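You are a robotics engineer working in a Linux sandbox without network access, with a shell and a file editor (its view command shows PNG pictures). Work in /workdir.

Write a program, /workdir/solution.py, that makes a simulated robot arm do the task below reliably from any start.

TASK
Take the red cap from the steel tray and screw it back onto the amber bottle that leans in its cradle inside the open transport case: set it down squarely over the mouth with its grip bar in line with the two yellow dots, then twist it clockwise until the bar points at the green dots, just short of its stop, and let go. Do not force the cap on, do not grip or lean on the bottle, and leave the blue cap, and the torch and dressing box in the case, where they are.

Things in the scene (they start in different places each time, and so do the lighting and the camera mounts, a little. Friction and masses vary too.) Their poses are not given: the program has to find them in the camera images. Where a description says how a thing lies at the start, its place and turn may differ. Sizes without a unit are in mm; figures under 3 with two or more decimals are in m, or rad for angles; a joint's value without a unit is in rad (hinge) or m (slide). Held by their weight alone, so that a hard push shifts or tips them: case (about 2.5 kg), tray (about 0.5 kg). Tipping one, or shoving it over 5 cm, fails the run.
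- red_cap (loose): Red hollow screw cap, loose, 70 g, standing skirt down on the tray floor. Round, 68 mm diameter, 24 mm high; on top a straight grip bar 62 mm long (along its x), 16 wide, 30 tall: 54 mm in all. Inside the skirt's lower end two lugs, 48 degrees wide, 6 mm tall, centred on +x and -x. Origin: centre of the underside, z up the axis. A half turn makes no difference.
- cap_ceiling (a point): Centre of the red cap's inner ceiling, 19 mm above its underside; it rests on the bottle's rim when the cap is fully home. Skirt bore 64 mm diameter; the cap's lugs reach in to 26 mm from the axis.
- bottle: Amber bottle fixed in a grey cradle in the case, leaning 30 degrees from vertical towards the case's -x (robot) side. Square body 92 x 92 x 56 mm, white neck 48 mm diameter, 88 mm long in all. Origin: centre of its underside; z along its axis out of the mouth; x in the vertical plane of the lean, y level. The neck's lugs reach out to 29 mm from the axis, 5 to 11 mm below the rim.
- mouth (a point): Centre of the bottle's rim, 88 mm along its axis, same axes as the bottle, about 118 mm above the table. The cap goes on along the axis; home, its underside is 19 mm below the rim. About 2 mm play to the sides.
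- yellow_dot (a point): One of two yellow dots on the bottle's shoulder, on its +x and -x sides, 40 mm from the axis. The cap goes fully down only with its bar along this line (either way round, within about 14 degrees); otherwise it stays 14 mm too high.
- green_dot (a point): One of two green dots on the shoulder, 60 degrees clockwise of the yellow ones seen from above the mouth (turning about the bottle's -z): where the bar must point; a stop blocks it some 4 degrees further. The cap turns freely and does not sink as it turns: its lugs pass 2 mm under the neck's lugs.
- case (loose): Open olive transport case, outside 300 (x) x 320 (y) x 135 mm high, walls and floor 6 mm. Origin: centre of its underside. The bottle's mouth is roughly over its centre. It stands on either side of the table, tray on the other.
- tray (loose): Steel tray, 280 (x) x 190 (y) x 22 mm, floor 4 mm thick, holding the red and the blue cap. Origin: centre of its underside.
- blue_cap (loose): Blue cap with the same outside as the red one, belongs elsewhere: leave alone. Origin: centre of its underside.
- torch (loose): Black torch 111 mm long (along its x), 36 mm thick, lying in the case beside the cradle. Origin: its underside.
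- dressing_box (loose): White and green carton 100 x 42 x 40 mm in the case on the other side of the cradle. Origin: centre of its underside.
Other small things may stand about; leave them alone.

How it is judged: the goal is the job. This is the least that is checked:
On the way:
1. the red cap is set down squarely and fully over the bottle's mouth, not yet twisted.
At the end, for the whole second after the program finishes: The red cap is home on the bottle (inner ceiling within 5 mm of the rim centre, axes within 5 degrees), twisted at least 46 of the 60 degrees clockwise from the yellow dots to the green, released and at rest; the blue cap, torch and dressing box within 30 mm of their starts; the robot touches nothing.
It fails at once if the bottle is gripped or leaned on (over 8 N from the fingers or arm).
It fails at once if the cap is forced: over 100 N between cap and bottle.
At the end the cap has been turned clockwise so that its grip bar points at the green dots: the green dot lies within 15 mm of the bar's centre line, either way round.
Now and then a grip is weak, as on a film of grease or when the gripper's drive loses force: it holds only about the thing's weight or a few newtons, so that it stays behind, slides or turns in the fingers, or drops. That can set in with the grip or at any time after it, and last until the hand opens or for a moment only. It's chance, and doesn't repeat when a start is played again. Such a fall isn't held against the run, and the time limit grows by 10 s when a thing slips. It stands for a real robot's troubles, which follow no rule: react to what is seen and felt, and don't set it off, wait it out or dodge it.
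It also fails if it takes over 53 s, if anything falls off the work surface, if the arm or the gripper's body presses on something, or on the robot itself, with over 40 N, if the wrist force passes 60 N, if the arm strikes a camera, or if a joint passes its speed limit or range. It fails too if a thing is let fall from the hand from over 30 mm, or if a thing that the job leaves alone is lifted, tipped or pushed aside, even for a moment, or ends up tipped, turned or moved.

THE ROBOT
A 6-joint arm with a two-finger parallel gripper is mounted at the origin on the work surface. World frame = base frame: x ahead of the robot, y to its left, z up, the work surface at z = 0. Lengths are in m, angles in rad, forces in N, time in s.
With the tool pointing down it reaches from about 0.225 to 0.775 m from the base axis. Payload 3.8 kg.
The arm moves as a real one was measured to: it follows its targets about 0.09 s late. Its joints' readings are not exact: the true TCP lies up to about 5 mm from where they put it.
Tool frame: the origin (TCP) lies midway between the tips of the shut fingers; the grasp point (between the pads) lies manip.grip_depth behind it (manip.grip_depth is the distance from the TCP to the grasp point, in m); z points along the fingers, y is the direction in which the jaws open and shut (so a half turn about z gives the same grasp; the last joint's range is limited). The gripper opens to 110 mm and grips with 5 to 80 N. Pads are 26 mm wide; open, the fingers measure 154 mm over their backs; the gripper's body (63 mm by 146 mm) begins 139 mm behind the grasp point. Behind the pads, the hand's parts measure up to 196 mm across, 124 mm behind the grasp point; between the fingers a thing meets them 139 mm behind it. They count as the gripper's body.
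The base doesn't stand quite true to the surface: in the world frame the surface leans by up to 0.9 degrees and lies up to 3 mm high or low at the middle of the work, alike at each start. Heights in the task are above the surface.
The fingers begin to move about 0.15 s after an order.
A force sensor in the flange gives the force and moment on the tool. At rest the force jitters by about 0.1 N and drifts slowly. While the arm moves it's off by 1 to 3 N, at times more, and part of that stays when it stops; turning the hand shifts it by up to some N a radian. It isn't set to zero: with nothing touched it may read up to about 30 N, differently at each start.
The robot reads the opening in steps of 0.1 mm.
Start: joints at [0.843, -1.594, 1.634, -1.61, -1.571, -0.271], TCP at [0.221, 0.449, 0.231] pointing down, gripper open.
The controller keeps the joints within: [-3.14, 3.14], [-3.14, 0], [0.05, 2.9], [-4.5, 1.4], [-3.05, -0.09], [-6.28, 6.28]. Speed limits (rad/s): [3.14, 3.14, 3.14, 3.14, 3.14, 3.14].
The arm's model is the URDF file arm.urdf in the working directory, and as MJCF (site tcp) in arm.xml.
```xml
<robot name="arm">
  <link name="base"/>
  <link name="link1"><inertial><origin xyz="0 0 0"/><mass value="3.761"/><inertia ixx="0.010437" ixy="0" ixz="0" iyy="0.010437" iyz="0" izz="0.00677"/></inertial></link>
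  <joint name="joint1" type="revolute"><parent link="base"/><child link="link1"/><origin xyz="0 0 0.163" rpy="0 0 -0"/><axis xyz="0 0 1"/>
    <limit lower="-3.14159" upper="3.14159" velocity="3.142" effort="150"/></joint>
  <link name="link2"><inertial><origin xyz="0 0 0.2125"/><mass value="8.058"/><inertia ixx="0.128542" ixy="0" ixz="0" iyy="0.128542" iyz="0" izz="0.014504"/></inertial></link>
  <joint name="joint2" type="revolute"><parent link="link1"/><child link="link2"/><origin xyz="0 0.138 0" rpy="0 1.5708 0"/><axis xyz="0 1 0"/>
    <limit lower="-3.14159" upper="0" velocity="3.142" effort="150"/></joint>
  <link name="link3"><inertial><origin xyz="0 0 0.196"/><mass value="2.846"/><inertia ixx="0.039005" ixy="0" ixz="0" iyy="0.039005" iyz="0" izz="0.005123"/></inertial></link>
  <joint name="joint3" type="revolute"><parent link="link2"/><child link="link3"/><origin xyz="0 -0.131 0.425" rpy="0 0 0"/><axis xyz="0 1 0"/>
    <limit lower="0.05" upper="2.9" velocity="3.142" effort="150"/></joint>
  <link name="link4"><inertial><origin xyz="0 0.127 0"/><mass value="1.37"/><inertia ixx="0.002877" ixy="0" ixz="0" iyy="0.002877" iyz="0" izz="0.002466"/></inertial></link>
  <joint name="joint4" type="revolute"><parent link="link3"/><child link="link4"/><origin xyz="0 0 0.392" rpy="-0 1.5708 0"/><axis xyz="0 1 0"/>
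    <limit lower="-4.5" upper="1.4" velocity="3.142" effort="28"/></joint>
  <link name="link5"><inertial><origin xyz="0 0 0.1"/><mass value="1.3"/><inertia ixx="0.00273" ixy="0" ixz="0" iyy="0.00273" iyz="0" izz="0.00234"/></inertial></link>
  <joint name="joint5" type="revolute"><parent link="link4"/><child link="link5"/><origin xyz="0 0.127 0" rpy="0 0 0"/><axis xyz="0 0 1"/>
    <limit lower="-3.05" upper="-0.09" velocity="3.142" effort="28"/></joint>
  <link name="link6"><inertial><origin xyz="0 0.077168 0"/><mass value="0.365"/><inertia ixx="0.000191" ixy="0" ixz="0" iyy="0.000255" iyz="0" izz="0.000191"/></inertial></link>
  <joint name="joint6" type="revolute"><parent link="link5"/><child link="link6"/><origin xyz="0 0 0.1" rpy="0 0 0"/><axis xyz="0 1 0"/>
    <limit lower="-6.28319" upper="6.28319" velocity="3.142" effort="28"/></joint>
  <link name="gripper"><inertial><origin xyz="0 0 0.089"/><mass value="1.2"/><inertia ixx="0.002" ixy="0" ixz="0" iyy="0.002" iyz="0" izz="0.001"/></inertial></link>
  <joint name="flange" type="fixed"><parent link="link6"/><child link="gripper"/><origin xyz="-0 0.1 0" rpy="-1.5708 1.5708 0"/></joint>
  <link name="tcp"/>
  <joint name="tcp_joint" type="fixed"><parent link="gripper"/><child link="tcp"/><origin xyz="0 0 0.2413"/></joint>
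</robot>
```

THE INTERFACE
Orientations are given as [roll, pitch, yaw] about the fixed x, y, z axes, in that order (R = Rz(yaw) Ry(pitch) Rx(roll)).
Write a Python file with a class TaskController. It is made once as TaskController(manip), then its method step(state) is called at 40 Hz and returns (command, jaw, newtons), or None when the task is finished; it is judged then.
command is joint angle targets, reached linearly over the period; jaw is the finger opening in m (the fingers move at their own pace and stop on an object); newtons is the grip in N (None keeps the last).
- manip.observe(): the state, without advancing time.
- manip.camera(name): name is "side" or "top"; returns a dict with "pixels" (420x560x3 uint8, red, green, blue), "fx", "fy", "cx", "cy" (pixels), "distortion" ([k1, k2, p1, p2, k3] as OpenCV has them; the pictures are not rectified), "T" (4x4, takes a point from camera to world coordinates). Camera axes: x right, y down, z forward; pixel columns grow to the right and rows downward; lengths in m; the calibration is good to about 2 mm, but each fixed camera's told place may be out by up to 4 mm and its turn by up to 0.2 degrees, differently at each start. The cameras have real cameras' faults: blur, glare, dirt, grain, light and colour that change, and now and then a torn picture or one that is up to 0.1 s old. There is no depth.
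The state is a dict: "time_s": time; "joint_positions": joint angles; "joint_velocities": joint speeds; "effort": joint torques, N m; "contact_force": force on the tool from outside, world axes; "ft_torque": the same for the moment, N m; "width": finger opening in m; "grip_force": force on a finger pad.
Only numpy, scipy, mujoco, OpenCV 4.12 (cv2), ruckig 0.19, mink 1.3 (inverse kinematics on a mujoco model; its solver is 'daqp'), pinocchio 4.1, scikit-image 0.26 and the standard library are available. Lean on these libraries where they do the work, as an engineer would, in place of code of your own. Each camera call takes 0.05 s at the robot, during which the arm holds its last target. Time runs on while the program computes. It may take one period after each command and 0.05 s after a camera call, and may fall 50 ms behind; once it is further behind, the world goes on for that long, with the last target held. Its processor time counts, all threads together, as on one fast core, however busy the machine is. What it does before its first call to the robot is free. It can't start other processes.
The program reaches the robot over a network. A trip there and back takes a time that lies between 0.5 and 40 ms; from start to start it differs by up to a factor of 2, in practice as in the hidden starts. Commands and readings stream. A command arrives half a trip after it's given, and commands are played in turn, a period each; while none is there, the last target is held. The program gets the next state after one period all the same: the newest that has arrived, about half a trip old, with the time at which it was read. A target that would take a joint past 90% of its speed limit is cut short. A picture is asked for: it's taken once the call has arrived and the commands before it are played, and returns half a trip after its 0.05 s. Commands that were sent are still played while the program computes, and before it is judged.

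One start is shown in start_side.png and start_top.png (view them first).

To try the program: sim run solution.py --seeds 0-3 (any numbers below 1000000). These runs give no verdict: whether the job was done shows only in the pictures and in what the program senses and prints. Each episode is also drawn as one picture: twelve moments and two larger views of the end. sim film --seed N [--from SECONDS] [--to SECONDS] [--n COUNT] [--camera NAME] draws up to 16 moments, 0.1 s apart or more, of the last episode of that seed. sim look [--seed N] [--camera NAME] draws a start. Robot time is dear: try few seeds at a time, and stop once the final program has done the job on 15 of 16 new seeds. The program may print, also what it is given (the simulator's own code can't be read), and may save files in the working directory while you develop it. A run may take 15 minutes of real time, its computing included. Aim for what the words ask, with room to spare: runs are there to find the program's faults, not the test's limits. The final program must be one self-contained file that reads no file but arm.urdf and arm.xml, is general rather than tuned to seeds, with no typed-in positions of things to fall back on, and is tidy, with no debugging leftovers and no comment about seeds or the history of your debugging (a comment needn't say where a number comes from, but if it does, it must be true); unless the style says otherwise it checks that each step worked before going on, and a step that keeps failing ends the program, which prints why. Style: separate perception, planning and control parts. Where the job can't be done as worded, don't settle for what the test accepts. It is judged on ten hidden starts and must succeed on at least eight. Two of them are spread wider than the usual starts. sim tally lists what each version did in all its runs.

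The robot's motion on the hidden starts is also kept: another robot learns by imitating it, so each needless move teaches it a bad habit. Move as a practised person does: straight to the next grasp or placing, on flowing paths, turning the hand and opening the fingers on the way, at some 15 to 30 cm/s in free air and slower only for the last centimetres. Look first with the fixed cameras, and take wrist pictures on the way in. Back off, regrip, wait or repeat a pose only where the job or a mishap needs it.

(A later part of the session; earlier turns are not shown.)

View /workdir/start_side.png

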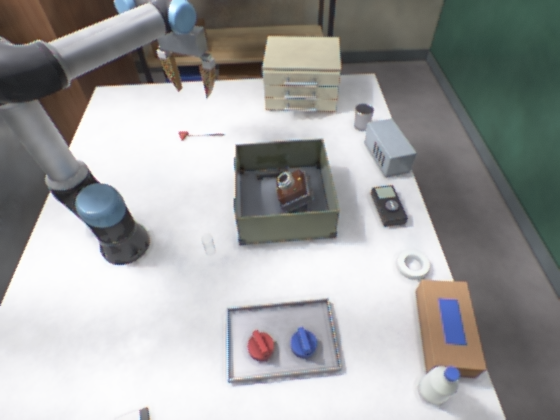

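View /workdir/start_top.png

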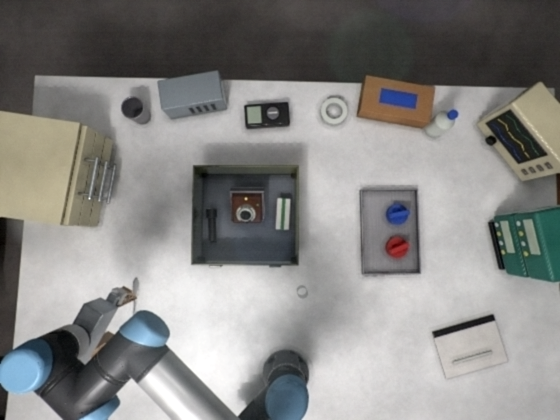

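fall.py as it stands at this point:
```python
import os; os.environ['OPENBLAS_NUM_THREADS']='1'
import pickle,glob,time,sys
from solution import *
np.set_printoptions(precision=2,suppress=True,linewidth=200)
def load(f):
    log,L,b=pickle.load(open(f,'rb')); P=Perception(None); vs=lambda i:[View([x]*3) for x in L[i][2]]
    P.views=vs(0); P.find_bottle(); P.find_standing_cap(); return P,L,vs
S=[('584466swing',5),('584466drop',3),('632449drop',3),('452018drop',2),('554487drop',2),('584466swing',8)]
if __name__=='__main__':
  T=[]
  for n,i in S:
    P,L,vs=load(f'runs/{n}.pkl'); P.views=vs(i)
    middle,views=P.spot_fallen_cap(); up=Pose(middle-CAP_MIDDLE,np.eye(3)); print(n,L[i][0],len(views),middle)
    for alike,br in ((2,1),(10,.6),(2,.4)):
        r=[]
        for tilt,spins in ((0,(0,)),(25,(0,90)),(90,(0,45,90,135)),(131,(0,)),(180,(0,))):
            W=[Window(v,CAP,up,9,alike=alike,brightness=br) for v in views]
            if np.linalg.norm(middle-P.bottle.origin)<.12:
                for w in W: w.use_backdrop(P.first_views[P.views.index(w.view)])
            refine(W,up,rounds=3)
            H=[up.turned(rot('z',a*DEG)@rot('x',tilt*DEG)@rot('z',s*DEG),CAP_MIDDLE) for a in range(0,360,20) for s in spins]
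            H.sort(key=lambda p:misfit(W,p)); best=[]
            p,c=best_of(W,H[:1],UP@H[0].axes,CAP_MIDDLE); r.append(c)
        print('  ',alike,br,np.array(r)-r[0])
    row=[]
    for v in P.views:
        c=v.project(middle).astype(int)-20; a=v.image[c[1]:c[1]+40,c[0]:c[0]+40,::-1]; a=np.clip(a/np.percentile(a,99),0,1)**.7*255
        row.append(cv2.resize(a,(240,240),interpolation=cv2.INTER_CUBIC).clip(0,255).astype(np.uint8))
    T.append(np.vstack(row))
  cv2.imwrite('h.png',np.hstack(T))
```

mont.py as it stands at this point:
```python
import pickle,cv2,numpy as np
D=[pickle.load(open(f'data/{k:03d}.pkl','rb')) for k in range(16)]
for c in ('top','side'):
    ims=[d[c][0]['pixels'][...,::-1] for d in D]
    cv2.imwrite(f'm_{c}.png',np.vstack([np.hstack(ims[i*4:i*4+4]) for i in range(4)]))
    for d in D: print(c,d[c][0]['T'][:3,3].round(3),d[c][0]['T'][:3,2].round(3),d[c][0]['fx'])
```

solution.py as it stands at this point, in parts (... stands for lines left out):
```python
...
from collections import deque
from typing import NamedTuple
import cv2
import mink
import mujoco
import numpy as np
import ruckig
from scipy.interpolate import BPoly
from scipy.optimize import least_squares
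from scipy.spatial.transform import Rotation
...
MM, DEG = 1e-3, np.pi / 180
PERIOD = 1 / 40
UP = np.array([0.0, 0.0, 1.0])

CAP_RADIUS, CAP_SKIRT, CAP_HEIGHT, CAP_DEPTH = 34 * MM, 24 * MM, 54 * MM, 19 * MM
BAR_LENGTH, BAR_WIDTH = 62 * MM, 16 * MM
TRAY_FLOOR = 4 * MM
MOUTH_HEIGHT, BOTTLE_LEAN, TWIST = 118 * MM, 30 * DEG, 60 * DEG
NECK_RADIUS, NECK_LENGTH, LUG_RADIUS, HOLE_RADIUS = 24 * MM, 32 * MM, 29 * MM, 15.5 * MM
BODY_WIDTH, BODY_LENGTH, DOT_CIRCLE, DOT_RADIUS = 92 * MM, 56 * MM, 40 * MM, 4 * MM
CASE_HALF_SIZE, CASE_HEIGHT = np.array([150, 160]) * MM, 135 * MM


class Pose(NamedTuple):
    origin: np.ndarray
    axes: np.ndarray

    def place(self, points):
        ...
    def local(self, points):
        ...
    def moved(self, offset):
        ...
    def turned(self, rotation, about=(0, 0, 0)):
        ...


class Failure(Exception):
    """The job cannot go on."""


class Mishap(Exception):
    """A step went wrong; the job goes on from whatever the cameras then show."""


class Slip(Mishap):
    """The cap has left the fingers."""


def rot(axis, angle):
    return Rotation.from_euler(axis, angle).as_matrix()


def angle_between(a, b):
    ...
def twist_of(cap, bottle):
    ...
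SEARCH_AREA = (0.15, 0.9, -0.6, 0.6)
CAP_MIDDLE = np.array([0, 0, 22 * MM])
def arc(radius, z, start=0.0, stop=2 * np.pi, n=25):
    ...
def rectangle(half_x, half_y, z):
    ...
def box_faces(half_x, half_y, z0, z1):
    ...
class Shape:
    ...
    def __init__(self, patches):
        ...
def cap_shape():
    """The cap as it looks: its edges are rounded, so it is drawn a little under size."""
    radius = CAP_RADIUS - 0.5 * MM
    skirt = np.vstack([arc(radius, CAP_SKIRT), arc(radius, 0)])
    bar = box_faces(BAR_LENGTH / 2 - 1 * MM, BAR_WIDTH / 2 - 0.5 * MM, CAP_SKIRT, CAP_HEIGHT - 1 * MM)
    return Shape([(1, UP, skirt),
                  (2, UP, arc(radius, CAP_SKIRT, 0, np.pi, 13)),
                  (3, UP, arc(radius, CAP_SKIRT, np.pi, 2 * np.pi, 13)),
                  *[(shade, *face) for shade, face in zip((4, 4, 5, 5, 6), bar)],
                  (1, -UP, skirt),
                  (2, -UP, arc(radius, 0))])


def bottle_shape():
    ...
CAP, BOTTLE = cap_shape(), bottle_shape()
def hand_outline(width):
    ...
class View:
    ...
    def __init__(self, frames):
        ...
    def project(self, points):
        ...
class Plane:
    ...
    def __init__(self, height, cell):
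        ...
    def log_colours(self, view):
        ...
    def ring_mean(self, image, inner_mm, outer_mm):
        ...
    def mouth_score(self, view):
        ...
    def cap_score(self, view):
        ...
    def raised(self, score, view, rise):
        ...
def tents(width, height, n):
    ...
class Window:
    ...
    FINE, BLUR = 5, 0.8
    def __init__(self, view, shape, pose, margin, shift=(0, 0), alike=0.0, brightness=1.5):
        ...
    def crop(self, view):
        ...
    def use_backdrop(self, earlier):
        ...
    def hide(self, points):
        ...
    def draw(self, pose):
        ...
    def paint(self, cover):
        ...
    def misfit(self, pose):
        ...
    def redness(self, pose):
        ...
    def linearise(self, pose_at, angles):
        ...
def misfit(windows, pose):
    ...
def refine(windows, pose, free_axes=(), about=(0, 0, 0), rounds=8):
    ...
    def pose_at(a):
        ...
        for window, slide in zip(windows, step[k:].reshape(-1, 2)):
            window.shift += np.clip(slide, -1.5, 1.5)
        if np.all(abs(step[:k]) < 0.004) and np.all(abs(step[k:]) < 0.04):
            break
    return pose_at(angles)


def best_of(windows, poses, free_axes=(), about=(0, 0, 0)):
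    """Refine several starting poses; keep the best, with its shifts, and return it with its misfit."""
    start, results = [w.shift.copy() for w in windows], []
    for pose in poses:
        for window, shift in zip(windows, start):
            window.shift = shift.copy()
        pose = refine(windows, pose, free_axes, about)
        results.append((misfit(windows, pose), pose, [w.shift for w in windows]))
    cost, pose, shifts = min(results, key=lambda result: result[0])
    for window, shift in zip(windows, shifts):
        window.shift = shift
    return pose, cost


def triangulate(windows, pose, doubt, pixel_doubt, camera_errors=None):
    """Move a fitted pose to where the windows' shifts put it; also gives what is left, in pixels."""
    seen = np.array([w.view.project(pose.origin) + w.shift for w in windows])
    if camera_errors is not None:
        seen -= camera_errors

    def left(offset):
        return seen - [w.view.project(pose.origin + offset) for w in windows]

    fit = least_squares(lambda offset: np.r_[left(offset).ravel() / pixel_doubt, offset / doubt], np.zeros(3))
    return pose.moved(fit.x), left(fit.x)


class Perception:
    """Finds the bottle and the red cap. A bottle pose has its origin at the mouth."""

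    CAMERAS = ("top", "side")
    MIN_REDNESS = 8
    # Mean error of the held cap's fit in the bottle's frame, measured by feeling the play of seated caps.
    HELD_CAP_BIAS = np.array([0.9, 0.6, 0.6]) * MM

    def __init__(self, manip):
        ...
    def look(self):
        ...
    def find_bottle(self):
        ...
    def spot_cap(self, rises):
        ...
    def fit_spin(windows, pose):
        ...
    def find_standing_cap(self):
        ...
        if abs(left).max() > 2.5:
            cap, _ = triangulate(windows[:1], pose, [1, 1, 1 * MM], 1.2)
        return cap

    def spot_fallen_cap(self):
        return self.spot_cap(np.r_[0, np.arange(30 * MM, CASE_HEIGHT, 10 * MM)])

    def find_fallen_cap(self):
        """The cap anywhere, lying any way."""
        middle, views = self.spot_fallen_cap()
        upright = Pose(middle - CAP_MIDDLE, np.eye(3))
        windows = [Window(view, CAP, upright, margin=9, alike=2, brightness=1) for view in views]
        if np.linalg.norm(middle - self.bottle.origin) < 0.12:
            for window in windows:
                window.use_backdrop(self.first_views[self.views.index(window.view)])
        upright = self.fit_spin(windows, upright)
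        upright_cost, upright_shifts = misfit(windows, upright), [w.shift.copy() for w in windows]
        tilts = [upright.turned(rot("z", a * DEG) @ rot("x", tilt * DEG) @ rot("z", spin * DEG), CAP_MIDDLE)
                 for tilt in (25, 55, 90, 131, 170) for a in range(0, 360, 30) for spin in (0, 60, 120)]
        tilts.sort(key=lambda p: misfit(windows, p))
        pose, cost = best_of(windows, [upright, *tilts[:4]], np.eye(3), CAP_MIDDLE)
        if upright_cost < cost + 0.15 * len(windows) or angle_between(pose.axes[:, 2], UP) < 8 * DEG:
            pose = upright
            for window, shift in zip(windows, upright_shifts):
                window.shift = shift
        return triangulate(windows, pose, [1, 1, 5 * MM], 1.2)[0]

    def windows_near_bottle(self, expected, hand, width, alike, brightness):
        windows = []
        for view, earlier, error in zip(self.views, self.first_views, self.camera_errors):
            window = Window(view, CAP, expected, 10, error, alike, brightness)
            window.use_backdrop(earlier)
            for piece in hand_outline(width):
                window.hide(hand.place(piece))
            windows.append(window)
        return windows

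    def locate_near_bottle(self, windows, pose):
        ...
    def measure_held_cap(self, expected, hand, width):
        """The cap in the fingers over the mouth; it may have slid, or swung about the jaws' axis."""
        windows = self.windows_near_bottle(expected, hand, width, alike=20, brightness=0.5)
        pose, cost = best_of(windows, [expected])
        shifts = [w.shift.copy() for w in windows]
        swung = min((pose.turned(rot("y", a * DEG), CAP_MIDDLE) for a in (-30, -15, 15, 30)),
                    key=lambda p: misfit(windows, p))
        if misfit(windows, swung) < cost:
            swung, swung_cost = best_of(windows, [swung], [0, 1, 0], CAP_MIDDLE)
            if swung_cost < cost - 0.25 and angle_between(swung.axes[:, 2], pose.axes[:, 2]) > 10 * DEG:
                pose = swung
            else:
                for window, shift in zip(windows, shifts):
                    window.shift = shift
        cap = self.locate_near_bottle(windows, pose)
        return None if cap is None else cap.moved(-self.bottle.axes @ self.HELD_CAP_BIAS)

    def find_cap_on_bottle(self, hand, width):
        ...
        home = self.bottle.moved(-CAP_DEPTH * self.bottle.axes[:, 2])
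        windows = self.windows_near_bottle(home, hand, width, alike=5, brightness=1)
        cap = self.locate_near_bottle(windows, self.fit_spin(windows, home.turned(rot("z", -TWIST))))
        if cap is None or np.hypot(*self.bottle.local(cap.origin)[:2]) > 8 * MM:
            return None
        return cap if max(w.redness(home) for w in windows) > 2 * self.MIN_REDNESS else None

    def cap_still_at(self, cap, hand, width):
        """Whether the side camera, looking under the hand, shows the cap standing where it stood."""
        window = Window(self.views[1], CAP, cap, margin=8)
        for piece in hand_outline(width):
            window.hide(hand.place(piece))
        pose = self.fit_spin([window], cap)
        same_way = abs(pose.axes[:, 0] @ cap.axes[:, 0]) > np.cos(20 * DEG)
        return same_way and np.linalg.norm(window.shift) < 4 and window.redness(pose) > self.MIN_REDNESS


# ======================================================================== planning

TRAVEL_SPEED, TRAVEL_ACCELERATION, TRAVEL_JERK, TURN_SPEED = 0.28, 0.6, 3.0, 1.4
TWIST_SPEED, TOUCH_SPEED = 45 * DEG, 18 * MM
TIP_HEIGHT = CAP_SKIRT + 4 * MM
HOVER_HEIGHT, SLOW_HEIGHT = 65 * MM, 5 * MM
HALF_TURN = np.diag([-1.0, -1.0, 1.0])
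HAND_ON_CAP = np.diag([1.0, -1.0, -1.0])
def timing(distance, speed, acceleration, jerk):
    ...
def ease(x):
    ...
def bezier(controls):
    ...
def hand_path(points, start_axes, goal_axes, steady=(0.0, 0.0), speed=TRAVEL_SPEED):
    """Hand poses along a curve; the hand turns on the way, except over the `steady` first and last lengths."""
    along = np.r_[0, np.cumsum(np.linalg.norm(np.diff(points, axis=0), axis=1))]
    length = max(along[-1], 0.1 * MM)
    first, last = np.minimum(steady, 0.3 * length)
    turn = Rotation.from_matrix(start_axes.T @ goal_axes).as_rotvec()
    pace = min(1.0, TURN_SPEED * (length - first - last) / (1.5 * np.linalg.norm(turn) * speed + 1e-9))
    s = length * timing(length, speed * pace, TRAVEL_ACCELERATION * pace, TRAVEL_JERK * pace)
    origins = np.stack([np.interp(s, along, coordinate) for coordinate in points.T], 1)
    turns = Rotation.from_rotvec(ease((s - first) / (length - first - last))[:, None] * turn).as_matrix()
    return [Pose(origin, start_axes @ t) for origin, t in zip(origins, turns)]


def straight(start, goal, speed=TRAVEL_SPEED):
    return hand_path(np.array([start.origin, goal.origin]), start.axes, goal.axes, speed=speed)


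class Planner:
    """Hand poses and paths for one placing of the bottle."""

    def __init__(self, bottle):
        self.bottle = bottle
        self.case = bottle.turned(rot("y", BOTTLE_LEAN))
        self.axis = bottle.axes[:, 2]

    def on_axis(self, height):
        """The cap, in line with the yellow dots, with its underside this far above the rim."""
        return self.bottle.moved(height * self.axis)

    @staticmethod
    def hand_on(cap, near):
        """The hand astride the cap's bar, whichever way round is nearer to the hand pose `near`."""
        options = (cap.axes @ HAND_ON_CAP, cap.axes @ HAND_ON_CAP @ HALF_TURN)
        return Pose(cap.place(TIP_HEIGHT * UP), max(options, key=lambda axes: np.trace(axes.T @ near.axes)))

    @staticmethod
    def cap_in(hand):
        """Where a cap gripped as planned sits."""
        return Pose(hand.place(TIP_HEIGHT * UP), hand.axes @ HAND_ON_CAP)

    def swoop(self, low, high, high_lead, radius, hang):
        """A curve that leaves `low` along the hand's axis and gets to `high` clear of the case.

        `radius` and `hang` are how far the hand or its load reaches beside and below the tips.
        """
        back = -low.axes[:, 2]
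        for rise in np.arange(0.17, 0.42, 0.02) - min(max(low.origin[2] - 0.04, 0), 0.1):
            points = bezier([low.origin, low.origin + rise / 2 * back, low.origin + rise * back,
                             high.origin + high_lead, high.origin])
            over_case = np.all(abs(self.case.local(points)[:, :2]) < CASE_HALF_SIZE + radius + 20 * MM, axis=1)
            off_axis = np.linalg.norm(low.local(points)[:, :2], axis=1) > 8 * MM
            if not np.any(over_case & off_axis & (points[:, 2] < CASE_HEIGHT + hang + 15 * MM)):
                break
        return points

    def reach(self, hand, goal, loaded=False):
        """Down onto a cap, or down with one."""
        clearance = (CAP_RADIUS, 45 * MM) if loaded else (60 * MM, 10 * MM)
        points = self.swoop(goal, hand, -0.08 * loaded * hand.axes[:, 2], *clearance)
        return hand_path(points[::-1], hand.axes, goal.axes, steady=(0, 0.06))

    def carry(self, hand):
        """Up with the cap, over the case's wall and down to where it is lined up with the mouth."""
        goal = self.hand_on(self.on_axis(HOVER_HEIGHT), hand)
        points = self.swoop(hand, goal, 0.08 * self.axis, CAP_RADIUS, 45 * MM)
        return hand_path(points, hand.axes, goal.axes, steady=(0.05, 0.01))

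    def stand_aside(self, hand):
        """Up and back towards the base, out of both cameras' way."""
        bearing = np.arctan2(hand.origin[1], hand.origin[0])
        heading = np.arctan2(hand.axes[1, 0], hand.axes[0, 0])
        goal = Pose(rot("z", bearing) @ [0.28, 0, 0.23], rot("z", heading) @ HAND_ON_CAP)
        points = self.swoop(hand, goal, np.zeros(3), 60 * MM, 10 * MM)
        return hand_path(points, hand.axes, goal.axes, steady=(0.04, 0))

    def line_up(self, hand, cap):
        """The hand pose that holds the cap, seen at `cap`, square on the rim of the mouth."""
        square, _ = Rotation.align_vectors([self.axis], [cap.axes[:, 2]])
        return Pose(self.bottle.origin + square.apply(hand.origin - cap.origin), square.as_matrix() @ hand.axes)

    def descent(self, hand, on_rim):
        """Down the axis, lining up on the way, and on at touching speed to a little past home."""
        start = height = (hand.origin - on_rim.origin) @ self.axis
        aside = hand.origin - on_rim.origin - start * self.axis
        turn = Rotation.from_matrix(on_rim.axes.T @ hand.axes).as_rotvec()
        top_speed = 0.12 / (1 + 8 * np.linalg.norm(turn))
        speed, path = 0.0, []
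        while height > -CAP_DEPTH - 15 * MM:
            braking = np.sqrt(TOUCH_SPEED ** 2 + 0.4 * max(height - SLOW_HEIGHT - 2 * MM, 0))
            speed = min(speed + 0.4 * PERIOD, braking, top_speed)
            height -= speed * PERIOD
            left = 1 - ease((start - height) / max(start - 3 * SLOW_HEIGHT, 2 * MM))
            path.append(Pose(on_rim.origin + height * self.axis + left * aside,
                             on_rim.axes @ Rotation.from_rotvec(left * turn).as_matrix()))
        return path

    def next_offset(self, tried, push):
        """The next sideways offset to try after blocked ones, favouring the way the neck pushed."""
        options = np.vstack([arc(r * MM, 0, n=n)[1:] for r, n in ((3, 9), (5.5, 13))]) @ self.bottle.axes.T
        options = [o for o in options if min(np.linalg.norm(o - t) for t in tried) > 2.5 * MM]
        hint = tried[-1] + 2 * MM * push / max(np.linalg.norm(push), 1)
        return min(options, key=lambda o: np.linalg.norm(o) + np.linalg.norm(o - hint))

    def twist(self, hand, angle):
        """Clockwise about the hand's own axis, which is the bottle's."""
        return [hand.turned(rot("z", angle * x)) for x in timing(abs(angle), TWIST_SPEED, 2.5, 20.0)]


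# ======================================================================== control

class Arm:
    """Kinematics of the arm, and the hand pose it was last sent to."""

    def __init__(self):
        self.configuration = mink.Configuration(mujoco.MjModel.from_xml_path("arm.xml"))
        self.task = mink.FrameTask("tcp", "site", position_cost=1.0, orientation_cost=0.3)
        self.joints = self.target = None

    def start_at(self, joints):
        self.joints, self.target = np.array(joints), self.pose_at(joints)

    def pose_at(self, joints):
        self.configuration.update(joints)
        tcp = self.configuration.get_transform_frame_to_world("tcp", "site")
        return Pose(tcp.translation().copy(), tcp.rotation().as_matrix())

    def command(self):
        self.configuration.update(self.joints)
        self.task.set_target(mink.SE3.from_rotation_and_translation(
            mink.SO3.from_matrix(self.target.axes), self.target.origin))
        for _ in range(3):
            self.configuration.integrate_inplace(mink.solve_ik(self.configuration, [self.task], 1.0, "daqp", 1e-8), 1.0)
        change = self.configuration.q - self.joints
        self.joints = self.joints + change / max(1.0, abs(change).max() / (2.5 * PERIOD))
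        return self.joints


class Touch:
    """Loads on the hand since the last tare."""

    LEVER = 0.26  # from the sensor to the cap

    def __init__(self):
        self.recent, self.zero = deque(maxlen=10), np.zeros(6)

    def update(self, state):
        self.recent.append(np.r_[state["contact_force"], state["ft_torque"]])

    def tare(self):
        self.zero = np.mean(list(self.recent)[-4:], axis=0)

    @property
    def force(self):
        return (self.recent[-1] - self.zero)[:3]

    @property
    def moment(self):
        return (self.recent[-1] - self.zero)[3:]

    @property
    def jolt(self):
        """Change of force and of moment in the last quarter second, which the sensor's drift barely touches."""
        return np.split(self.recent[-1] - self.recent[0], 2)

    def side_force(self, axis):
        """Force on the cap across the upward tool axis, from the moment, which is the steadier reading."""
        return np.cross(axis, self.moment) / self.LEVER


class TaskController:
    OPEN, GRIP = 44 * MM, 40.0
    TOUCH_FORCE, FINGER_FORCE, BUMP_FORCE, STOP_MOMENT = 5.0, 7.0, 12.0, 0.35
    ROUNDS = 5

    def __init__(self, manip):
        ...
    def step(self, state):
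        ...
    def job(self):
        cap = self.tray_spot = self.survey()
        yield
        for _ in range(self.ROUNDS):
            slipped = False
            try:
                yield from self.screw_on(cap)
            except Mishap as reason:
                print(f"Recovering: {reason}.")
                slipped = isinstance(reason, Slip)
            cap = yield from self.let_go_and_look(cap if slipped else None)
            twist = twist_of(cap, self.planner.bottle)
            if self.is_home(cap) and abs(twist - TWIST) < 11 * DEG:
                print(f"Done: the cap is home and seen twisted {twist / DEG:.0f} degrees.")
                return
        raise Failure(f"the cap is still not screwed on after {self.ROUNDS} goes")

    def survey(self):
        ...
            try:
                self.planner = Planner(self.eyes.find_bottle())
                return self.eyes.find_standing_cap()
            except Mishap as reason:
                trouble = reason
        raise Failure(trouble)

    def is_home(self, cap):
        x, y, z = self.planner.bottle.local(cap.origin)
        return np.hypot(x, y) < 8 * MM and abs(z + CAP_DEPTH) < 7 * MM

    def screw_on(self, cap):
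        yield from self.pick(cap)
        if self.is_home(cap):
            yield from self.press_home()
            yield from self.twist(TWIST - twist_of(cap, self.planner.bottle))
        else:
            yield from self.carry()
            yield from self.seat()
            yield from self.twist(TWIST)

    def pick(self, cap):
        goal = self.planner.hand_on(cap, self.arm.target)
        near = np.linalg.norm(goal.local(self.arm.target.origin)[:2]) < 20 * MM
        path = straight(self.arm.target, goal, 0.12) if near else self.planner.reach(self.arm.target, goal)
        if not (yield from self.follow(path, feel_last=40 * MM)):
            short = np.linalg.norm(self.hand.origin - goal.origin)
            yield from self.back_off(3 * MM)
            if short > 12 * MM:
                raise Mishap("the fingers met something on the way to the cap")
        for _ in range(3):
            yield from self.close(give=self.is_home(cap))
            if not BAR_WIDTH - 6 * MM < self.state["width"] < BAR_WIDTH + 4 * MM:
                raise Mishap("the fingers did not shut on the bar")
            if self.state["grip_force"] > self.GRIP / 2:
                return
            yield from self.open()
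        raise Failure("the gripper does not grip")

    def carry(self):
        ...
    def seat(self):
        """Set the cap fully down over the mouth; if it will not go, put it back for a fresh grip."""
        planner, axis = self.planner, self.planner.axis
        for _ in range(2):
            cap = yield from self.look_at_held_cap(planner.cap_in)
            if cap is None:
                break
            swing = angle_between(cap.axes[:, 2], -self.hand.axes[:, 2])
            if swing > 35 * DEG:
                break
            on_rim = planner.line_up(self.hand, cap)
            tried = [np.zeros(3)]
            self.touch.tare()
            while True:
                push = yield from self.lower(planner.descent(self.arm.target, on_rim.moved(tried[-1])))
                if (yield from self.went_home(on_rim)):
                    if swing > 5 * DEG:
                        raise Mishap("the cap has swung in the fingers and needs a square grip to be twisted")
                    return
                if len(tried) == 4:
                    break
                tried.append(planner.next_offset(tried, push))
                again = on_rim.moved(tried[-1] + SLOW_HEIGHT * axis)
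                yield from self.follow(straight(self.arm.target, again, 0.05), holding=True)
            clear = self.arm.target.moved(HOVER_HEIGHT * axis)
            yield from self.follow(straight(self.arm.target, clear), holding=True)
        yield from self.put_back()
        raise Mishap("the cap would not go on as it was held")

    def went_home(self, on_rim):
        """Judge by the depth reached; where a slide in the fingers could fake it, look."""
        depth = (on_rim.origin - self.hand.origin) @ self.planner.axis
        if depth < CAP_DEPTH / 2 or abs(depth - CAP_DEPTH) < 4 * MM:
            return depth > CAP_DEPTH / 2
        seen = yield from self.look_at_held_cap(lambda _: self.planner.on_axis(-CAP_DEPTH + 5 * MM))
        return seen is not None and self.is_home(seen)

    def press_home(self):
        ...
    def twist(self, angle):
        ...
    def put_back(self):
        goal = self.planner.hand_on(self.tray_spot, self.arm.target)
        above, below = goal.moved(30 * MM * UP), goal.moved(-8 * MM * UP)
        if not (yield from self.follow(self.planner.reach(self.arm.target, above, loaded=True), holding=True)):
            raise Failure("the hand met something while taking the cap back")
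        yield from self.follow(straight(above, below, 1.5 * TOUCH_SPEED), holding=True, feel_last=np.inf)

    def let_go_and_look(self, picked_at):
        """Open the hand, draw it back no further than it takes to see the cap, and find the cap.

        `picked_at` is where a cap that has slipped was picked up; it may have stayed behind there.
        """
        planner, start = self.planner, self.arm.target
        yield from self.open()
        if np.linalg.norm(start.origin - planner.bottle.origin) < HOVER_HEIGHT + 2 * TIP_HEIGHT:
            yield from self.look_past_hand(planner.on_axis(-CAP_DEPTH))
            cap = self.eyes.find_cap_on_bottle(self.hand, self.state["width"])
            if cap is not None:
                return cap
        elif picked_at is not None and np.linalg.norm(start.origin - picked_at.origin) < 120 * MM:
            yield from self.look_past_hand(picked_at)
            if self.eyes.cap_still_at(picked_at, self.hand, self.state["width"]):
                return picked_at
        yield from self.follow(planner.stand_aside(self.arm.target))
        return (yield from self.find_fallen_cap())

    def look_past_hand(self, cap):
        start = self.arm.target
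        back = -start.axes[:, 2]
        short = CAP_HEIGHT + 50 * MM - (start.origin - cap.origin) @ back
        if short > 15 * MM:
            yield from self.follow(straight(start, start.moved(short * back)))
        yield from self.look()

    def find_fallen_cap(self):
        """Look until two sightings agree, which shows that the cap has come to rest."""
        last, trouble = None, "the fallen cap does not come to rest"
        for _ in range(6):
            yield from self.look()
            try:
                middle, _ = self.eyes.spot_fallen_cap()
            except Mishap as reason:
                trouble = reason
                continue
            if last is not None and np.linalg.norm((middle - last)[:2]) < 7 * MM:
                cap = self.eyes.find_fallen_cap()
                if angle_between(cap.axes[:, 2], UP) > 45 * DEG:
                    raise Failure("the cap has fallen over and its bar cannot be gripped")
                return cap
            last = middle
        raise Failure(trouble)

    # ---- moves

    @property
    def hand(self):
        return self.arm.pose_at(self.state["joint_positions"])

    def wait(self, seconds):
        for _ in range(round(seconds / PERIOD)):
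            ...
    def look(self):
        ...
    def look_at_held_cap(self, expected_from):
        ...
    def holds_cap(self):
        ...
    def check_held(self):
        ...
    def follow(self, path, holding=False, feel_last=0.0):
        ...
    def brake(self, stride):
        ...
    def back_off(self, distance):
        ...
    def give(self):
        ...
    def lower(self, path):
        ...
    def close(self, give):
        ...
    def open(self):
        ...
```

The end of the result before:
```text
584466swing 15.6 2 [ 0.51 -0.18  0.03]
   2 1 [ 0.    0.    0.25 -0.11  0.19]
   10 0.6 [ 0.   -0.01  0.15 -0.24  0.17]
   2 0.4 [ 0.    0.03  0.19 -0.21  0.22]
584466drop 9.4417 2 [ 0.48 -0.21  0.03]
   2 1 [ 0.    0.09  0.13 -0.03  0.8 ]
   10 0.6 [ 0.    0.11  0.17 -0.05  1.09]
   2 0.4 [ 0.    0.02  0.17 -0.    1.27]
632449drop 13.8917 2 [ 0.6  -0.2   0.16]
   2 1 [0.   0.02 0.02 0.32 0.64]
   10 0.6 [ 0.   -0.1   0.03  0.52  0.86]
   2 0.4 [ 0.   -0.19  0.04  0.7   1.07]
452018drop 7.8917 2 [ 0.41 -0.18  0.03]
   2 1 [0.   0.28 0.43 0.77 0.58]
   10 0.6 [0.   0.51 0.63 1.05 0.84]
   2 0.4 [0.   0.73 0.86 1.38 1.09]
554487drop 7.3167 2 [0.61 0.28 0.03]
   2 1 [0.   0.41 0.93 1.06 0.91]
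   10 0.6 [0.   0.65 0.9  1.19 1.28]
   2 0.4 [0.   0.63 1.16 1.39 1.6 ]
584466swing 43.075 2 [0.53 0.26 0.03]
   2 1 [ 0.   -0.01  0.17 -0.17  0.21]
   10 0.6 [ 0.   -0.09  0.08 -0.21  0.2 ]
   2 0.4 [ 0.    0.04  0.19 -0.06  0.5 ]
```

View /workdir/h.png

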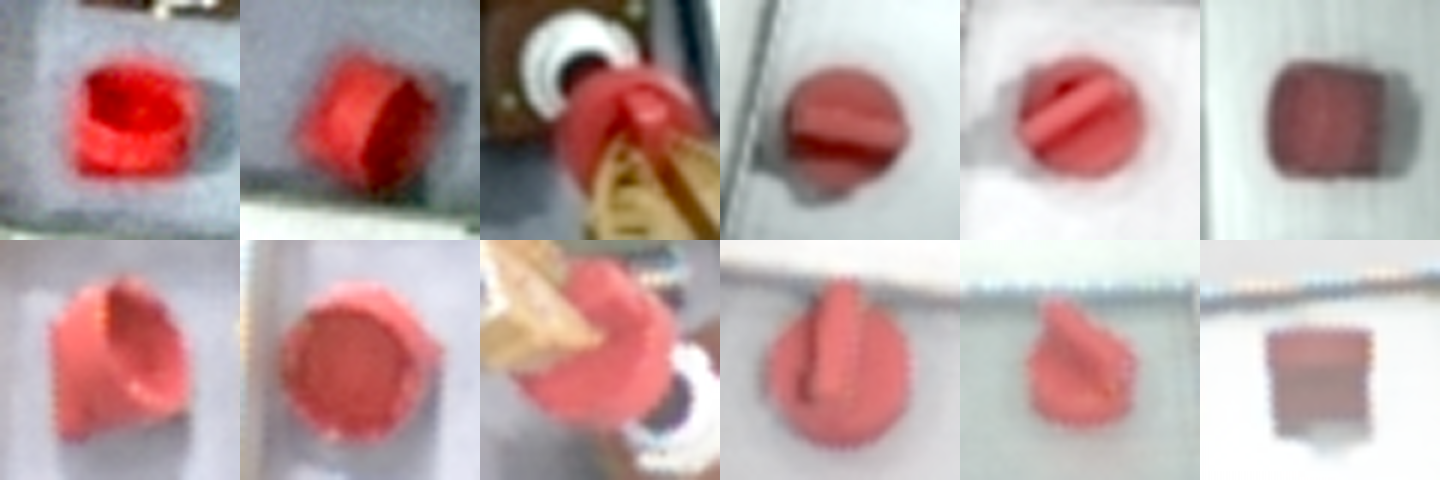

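```bash
cd /workdir; cat > sw.py <<'E'
from fall import *
from multiprocessing import Pool
S=[]
for n in ('584466swing','452018swing','584466drop','554487','452018','632449','584466'):
    P,L,vs=load(f'runs/{n}.pkl')
    if n=='584466drop': continue
    S.append((n,P,vs(1),Pose(*L[1][3])))
for f in sorted(glob.glob('logs/*')):
    log,pics=pickle.load(open(f,'rb')); vs=lambda n:[View(pics[n][0][c]) for c in('top','side')]
    P=Perception(None); P.views=vs('start'); P.find_bottle(); S.append((f,P,vs('h75'),Pose(*pics['h75'][1])))
def go(i):
    n,P,V,h=S[i]; P.views=V; x=Planner.cap_in(h); sg=np.sign(x.axes[:,0]@P.bottle.axes[:,0]); o=n.ljust(16)
    for alike,br in ((20,.5),(3,1)):
        W=P.windows_near_bottle(x,h,.0139,alike,br); p,c=best_of(W,[x]); sh=[w.shift.copy() for w in W]
        r=[]
        for a in (-30,-20,-10,10,20,30):
            for w,s in zip(W,sh): w.shift=s.copy()
            q=p.turned(rot('y',sg*a*DEG),CAP_MIDDLE); r.append(misfit(W,refine(W,q,rounds=3))-c)
        o+=str(np.array(r))
    return o
for o in Pool(4).map(go,range(len(S))): print(o)
E
python sw.py
```

```text
584466swing     [ 0.1  -0.06 -0.06 -0.01 -0.06 -0.12][ 0.13 -0.07 -0.05  0.01  0.02 -0.  ]
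452018swing     [ 0.44  0.48  0.34 -0.46 -0.83 -0.55][ 0.56  0.48  0.28 -0.33 -0.47 -0.2 ]
554487          [1.11 0.79 0.39 0.04 0.24 0.5 ][0.94 0.61 0.27 0.05 0.18 0.42]
452018          [0.94 0.54 0.15 0.2  0.46 0.57][0.78 0.37 0.01 0.2  0.47 0.69]
632449          [0.8  0.57 0.22 0.11 0.34 0.78][0.58 0.39 0.12 0.35 0.56 0.84]
584466          [ 1.09  0.69  0.28 -0.12  0.17  0.65][ 1.1   0.7   0.38 -0.05  0.25  0.66]
logs/469172.pkl [ 0.52  0.16 -0.09  0.16  0.23  0.18][ 0.48  0.12 -0.07  0.26  0.38  0.35]
logs/498737.pkl [0.85 0.58 0.22 0.09 0.18 0.28][ 0.78  0.55  0.24 -0.    0.09  0.22]
logs/503402.pkl [0.68 0.39 0.12 0.08 0.19 0.24][0.75 0.47 0.12 0.18 0.34 0.53]
logs/509065.pkl [0.74 0.52 0.18 0.19 0.38 0.48][0.59 0.37 0.1  0.13 0.26 0.32]
logs/522185.pkl [ 1.07  0.62  0.19 -0.06  0.01  0.16][1.14 0.73 0.29 0.02 0.1  0.23]
logs/525858.pkl [ 1.3   0.84  0.35 -0.12 -0.03  0.03][ 1.13  0.75  0.33 -0.06  0.06  0.1 ]
logs/542394.pkl [ 1.13  0.81  0.43 -0.03  0.35  0.8 ][1.02 0.73 0.43 0.1  0.49 0.83]
logs/548621.pkl [0.7  0.37 0.05 0.21 0.4  0.53][0.81 0.46 0.05 0.42 0.75 1.06]
logs/557296.pkl [0.77 0.61 0.28 0.05 0.13 0.28][0.42 0.42 0.19 0.03 0.09 0.14]
logs/579000.pkl [0.87 0.43 0.1  0.09 0.35 0.62][0.58 0.29 0.07 0.06 0.22 0.43]
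logs/596794.pkl [1.29 0.92 0.4  0.11 0.42 0.72][1.   0.68 0.28 0.08 0.31 0.57]
logs/641018.pkl [0.62 0.42 0.13 0.1  0.3  0.49][0.38 0.25 0.07 0.07 0.21 0.36]
```

```bash
cd /workdir; cat > tw.py <<'E'
from fall import *
S=[]
for n in ('554487','452018','632449','584466'):
    P,L,vs=load(f'runs/{n}.pkl'); S.append((P,vs(-1),Pose(*L[-1][3]),.044))
for f in sorted(glob.glob('logs/*')):
    log,pics=pickle.load(open(f,'rb')); vs=lambda n:[View(pics[n][0][c]) for c in('top','side')]
    P=Perception(None); P.views=vs('start'); P.find_bottle(); S.append((P,vs('end'),Pose(*pics['end'][1]),.04))
R=[]
for P,V,h,w in S:
    P.views=V; b=P.bottle; home=b.moved(-CAP_DEPTH*b.axes[:,2]).turned(rot('z',-TWIST)); r=[]
    for sel in ([0],[1],[0,1]):
        W=P.windows_near_bottle(home,h,w,5,1); W=[W[i] for i in sel]; r.append(twist_of(refine(W,home,UP,rounds=12),b)/DEG)
    W=P.windows_near_bottle(home,h,w,5,1); p=refine(W,home,np.eye(3),CAP_MIDDLE,rounds=14); r+= [twist_of(p,b)/DEG,*(p.axes[:,2]@b.axes)[:2]/DEG]
    R.append(r)
print(np.array(R).T); print(np.median(R,0))
E
python tw.py
```

```text
[[53.53 56.71 48.64 57.07 59.39 53.05 53.34 62.93 55.96 56.92 58.69 55.91 55.08 54.66 59.24 62.74]
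 [53.11 53.74 57.83 55.2  57.64 58.19 55.41 59.46 55.33 55.14 55.31 55.08 54.24 57.7  54.97 56.36]
 [53.33 54.23 57.29 55.19 58.06 57.42 55.04 60.34 55.3  55.31 56.01 55.84 54.53 57.13 56.48 56.56]
 [53.3  53.34 57.27 55.4  57.78 57.74 55.43 61.   55.18 55.23 57.63 56.71 54.16 57.21 56.8  57.07]
 [ 0.55 -0.58 -0.53  0.38  0.93 -0.53 -0.37 -0.68  1.71  1.4  -1.62 -0.88 -0.19 -1.99 -0.22 -0.26]
 [-0.92  2.7   3.36 -1.07 -1.   -0.61 -3.8   0.28  0.97 -0.89 -0.49 -3.26  0.01  1.02 -2.02 -1.51]]
[56.33 55.32 55.93 56.76 -0.31 -0.75]
```

```bash
cd /workdir; python - <<'E'
s=open('solution.py').read()
def rep(a,b,n=1):
    global s
    assert s.count(a)>=1,a
    s=s.replace(a,b)
rep('(2, -UP, arc(radius, 0))])','(2, -UP, arc(radius - 3 * MM, 0))])')
rep('CASE_HALF_SIZE, CASE_HEIGHT = np.array([150, 160]) * MM, 135 * MM','CASE_HALF_SIZE, CASE_HEIGHT, CASE_WALL = np.array([150, 160]) * MM, 135 * MM, 6 * MM')
a=s.index('    def find_fallen_cap(self):\n        """The cap anywhere'); b=s.index('    def windows_near_bottle')
s=s[:a]+'''    def find_fallen_cap(self):
        """The cap anywhere, in whichever of the ways it can come to rest fits best."""
        middle, views = self.spot_fallen_cap()
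        upright = Pose(middle - CAP_MIDDLE, np.eye(3))
        results = []
        for tilt, spins in self.RESTING_WAYS:
            windows = [Window(view, CAP, upright, margin=9, alike=8, brightness=0.7) for view in views]
            if np.linalg.norm(middle - self.bottle.origin) < 0.12:
                for window in windows:
                    window.use_backdrop(self.first_views[self.views.index(window.view)])
            refine(windows, upright, rounds=3)
            poses = (upright.turned(rot("z", a * DEG) @ rot("x", tilt * DEG) @ rot("z", spin * DEG), CAP_MIDDLE)
                     for a in range(0, 360, 20) for spin in spins)
            pose = min(poses, key=lambda p: misfit(windows, p))
            propped = 0 < tilt < 45
            pose = refine(windows, pose, np.eye(3) if propped else UP @ pose.axes, CAP_MIDDLE)
            results.append((misfit(windows, pose) + 0.15 * propped, windows, pose))
        _, windows, pose = min(results, key=lambda result: result[0])
        return triangulate(windows, pose, [1, 1, 5 * MM], 1.2)[0]

'''+s[b:]
rep('''    MIN_REDNESS = 8
''','''    MIN_REDNESS = 8
    # (tilt, spins to try) in degrees: standing, propped on something, on edge, on its bar and edge, upside down.
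    RESTING_WAYS = ((0, (0,)), (25, (0, 60, 120)), (90, (0, 45, 90, 135)), (131, (0,)), (180, (0,)))
''')
a=s.index('def best_of('); b=s.index('def triangulate')
s=s[:a]+s[b:]
a=s.index('        windows = self.windows_near_bottle(expected, hand, width, alike=20'); b=s.index('        return None if cap is None else cap.moved(')
s=s[:a]+'''        windows = self.windows_near_bottle(expected, hand, width, alike=20, brightness=0.5)
        pose = refine(windows, expected)
        cost, cap = misfit(windows, pose), self.locate_near_bottle(windows, pose)
        swung = min((pose.turned(rot("y", a * DEG), CAP_MIDDLE) for a in (-30, -15, 15, 30)),
                    key=lambda p: misfit(windows, p))
        if misfit(windows, swung) < cost:
            swung = refine(windows, swung, [0, 1, 0], CAP_MIDDLE)
            if misfit(windows, swung) < cost - 0.25 and angle_between(swung.axes[:, 2], pose.axes[:, 2]) > 10 * DEG:
                cap = self.locate_near_bottle(windows, swung)
'''+s[b:]
a=s.index('    def cap_still_at'); b=s.index('# ======================================================================== planning')
s=s[:a]+'''    def find_cap_below(self, cap, hand, width):
        """The cap standing about as it stood, seen under the hand by the side camera, or None."""
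        window = Window(self.views[1], CAP, cap, margin=10)
        for piece in hand_outline(width):
            window.hide(hand.place(piece))
        pose = self.fit_spin([window], cap)
        found, _ = triangulate([window], pose, [1, 1, 0.1 * MM], 1.0, self.camera_errors[1:])
        same_way = abs(pose.axes[:, 0] @ cap.axes[:, 0]) > np.cos(20 * DEG)
        close_by = np.linalg.norm(found.origin - cap.origin) < 20 * MM
        return found if same_way and close_by and window.redness(pose) > self.MIN_REDNESS else None


'''+s[b:]
rep('''    def swoop(self''','''    def height_of(self, cap):
        """How far the cap's underside is above the rim; infinite if it is not over the mouth."""
        x, y, z = self.bottle.local(cap.origin)
        return z if np.hypot(x, y) < 8 * MM else np.inf

    def is_on_neck(self, cap):
        return abs(self.height_of(cap) + CAP_DEPTH) < 9 * MM

    def is_home(self, cap):
        return self.is_on_neck(cap) and self.height_of(cap) < -CAP_DEPTH + 5 * MM

    def over_case(self, points, margin):
        return np.all(abs(self.case.local(points)[..., :2]) < CASE_HALF_SIZE + margin, axis=-1)

    def has_room(self, hand, width):
        """Whether the hand, at this pose and opening, stays off the case's walls and the bottle."""
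        pieces = [piece.reshape(2, 4, 3) for piece in hand_outline(width)]
        points = hand.place(np.vstack([np.linspace(*piece, 20).reshape(-1, 3) for piece in pieces]))
        in_wall = self.over_case(points, 5 * MM) & ~self.over_case(points, -CASE_WALL - 5 * MM)
        in_wall &= points[:, 2] < CASE_HEIGHT + 5 * MM
        local = self.bottle.local(points)
        reach = np.where(local[:, 2] < -NECK_LENGTH, BODY_WIDTH / 2, LUG_RADIUS) + 5 * MM
        in_bottle = (abs(local[:, :2]).max(1) < reach) & (local[:, 2] < 0)
        return not np.any(in_wall | in_bottle)

    def swoop(self''')
rep('''            over_case = np.all(abs(self.case.local(points)[:, :2]) < CASE_HALF_SIZE + radius + 20 * MM, axis=1)
            off_axis = np.linalg.norm(low.local(points)[:, :2], axis=1) > 8 * MM
            if not np.any(over_case & off_axis & (points[:, 2] < CASE_HEIGHT + hang + 15 * MM)):
''','''            too_low = self.over_case(points, radius + 20 * MM) & (points[:, 2] < CASE_HEIGHT + hang + 15 * MM)
            off_axis = np.linalg.norm(low.local(points)[:, :2], axis=1) > 8 * MM
            if not np.any(too_low & off_axis):
''')
rep('''        return hand_path(points[::-1], hand.axes, goal.axes, steady=(0, 0.06))''','''        if self.over_case(goal.origin, 0):
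            return hand_path(points[::-1], hand.axes, goal.axes, steady=(0, 0.14), speed=TRAVEL_SPEED / 2)
        return hand_path(points[::-1], hand.axes, goal.axes, steady=(0, 0.06))''')
rep('''        return hand_path(points, hand.axes, goal.axes, steady=(0.05, 0.01))''','''        lift = 0.14 if self.over_case(hand.origin, 0) else 0.05
        return hand_path(points, hand.axes, goal.axes, steady=(lift, 0.01))''')
rep('''        return hand_path(points, hand.axes, goal.axes, steady=(0.04, 0))''','''        return hand_path(points, hand.axes, goal.axes, steady=(max(CASE_HEIGHT - hand.origin[2], 0), 0))''')
rep('np.minimum(steady, 0.3 * length)','np.minimum(steady, 0.4 * length)')
a=s.index('    def is_home(self, cap):\n        x, y, z'); b=s.index('    def screw_on')
s=s[:a]+s[b:]
rep('if self.is_home(cap) and abs','if self.planner.is_home(cap) and abs')
rep('        if self.is_home(cap):\n            yield from self.press','        if self.planner.is_on_neck(cap):\n            yield from self.press')
rep('give=self.is_home(cap)','give=self.planner.is_on_neck(cap)')
rep('seen is not None and self.is_home(seen)','seen is not None and self.planner.is_home(seen)')
rep('if depth < CAP_DEPTH / 2 or abs(depth - CAP_DEPTH) < 4 * MM:\n            return depth > CAP_DEPTH / 2','if depth < CAP_DEPTH + 4 * MM and not CAP_DEPTH - 7 * MM < depth < CAP_DEPTH - 4 * MM:\n            return depth > CAP_DEPTH - 4 * MM')
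rep('''        if depth < CAP_DEPTH + 4 * MM and not CAP_DEPTH - 7 * MM < depth < CAP_DEPTH - 4 * MM:
            return depth > CAP_DEPTH - 4 * MM
''','''        if abs(depth - CAP_DEPTH) < 4 * MM:
            return True
        if depth < CAP_DEPTH / 2:
            return False
''')
rep('if len(tried) == 4:','if len(tried) == 3:')
rep('''        near = np.linalg.norm(goal.local''','''        if not self.planner.has_room(goal, self.OPEN):
            raise Failure("there is no room for the fingers where the cap lies")
        near = np.linalg.norm(goal.local''')
rep('yield from self.twist(TWIST - twist_of(cap, self.planner.bottle))','yield from self.twist(TWIST + self.ROLL_BACK - twist_of(cap, self.planner.bottle))')
rep('yield from self.twist(TWIST)\n','yield from self.twist(TWIST + self.ROLL_BACK)\n')
rep('''    ROUNDS = 5
''','''    ROLL_BACK = 1 * DEG  # the cap settles back a little when let go; the stop leaves room for no more
    ROUNDS = 5
''')
rep('''            slipped = False
''','''            stood = None
''')
rep('''                slipped = isinstance(reason, Slip)
            cap = yield from self.let_go_and_look(cap if slipped else None)''','''                stood = cap if isinstance(reason, Slip) else reason.cap_left_at
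            cap = yield from self.let_go_and_look(stood)''')
rep('''the cameras then show."""
''','''the cameras then show."""

    def __init__(self, reason, cap_left_at=None):
        super().__init__(reason)
        self.cap_left_at = cap_left_at
''')
rep('raise Mishap("the cap would not go on as it was held")','raise Mishap("the cap would not go on as it was held", self.tray_spot)')
rep('def let_go_and_look(self, picked_at)','def let_go_and_look(self, stood)')
rep('`picked_at` is where a cap that has slipped was picked up; it may have stayed behind there.','`stood` is where the cap may be standing, having stayed behind or been put back.')
rep('''            if self.eyes.cap_still_at(picked_at, self.hand, self.state["width"]):
                return picked_at''','''            cap = self.eyes.find_cap_below(stood, self.hand, self.state["width"])
            if cap is not None:
                return cap''')
rep('picked_at','stood')
open('solution.py','w').write(s)
d=open('devwrap.py').read().replace('cap_still_at','find_cap_below'); open('devwrap.py','w').write(d)
E
cat > fall2.py <<'E'
from fall import *
for n,i in S[:2]+[('632449drop',2)]+S[3:]:
    P,L,vs=load(f'runs/{n}.pkl'); P.views=vs(i); t=time.time(); c=P.find_fallen_cap()
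    pl=Planner(P.bottle); print(n,c.origin,angle_between(c.axes[:,2],UP)/DEG,time.time()-t)
# upright caps at the starts
for k in range(16):
    d=pickle.load(open(f'data/{k:03d}.pkl','rb')); P=Perception(None); P.views=[View(d[c][:3]) for c in('top','side')]
    P.find_bottle(); c0=P.find_standing_cap(); c=P.find_fallen_cap(); pl=Planner(P.bottle); h=Pose(np.array([.22,.45,.23]),HAND_ON_CAP)
    cb=P.find_cap_below(c0,pl.hand_on(c0,h).moved(UP*.07),.044)
    print(k,(c.origin-c0.origin)*1e3,round(angle_between(c.axes[:,2],UP)/DEG),round(np.arccos(min(1,abs(c.axes[:,0]@c0.axes[:,0])))/DEG),pl.has_room(pl.hand_on(c0,h),.044),pl.has_room(pl.hand_on(pl.on_axis(-.019).turned(rot('z',-.7)),h),.044),cb and (cb.origin-c0.origin)*1e3)
E
python fall2.py
```

```text
584466swing [ 0.52 -0.18  0.04] 131.0 4.654590129852295
584466drop [ 0.48 -0.21  0.01] 8.537736462515939e-07 4.622546911239624
632449drop [0.54 0.1  0.  ] 0.0 3.6569459438323975
452018drop [ 0.41 -0.18  0.  ] 0.0 3.942852020263672
554487drop [0.62 0.29 0.  ] 0.0 4.055968999862671
584466swing [0.53 0.27 0.04] 131.0 4.213930606842041
0 [ 0.12 -0.11 -0.04] 0 0 True True [0.32 0.13 0.  ]
1 [ 0.34  0.06 -0.82] 0 1 True True [-1.34 -3.89 -0.  ]
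2 [-0.41 -0.12  0.13] 0 0 True True [ 0.73 -0.55 -0.  ]
3 [-0.13  0.21  0.52] 0 0 True True [ 0.35 -0.33 -0.  ]
4 [-0.81  1.44 -1.38] 0 1 True True [ 0.02 -4.41 -0.  ]
5 [-0.33  1.88 -0.77] 0 1 True True [-0.67 -4.66 -0.  ]
6 [0.53 0.43 0.13] 0 1 True True [-1.23 -4.75 -0.  ]
7 [-0.6   0.32 -0.06] 0 0 True True [ 1.33 -5.1  -0.  ]
8 [-0.4   0.11 -0.03] 0 0 True True [-0.15  0.57  0.  ]
9 [-0.22 -0.18  1.05] 0 1 True True [0.69 1.03 0.  ]
10 [-0.27 -0.08  0.3 ] 0 0 True True [-0.08 -0.6  -0.  ]
11 [ 0.4   0.04 -0.27] 0 2 True True [-1.01 -2.49 -0.  ]
12 [ 0.49  0.61 -0.19] 0 2 True True [-1.37 -3.87 -0.  ]
13 [ 0.29  0.04 -0.44] 0 3 True True [-0.09 -2.61 -0.  ]
14 [-0.18  0.19 -0.09] 0 1 True True [-0.3   1.16  0.  ]
15 [ 0.62  0.64 -0.82] 0 2 True True [-0.25 -2.59 -0.  ]
```

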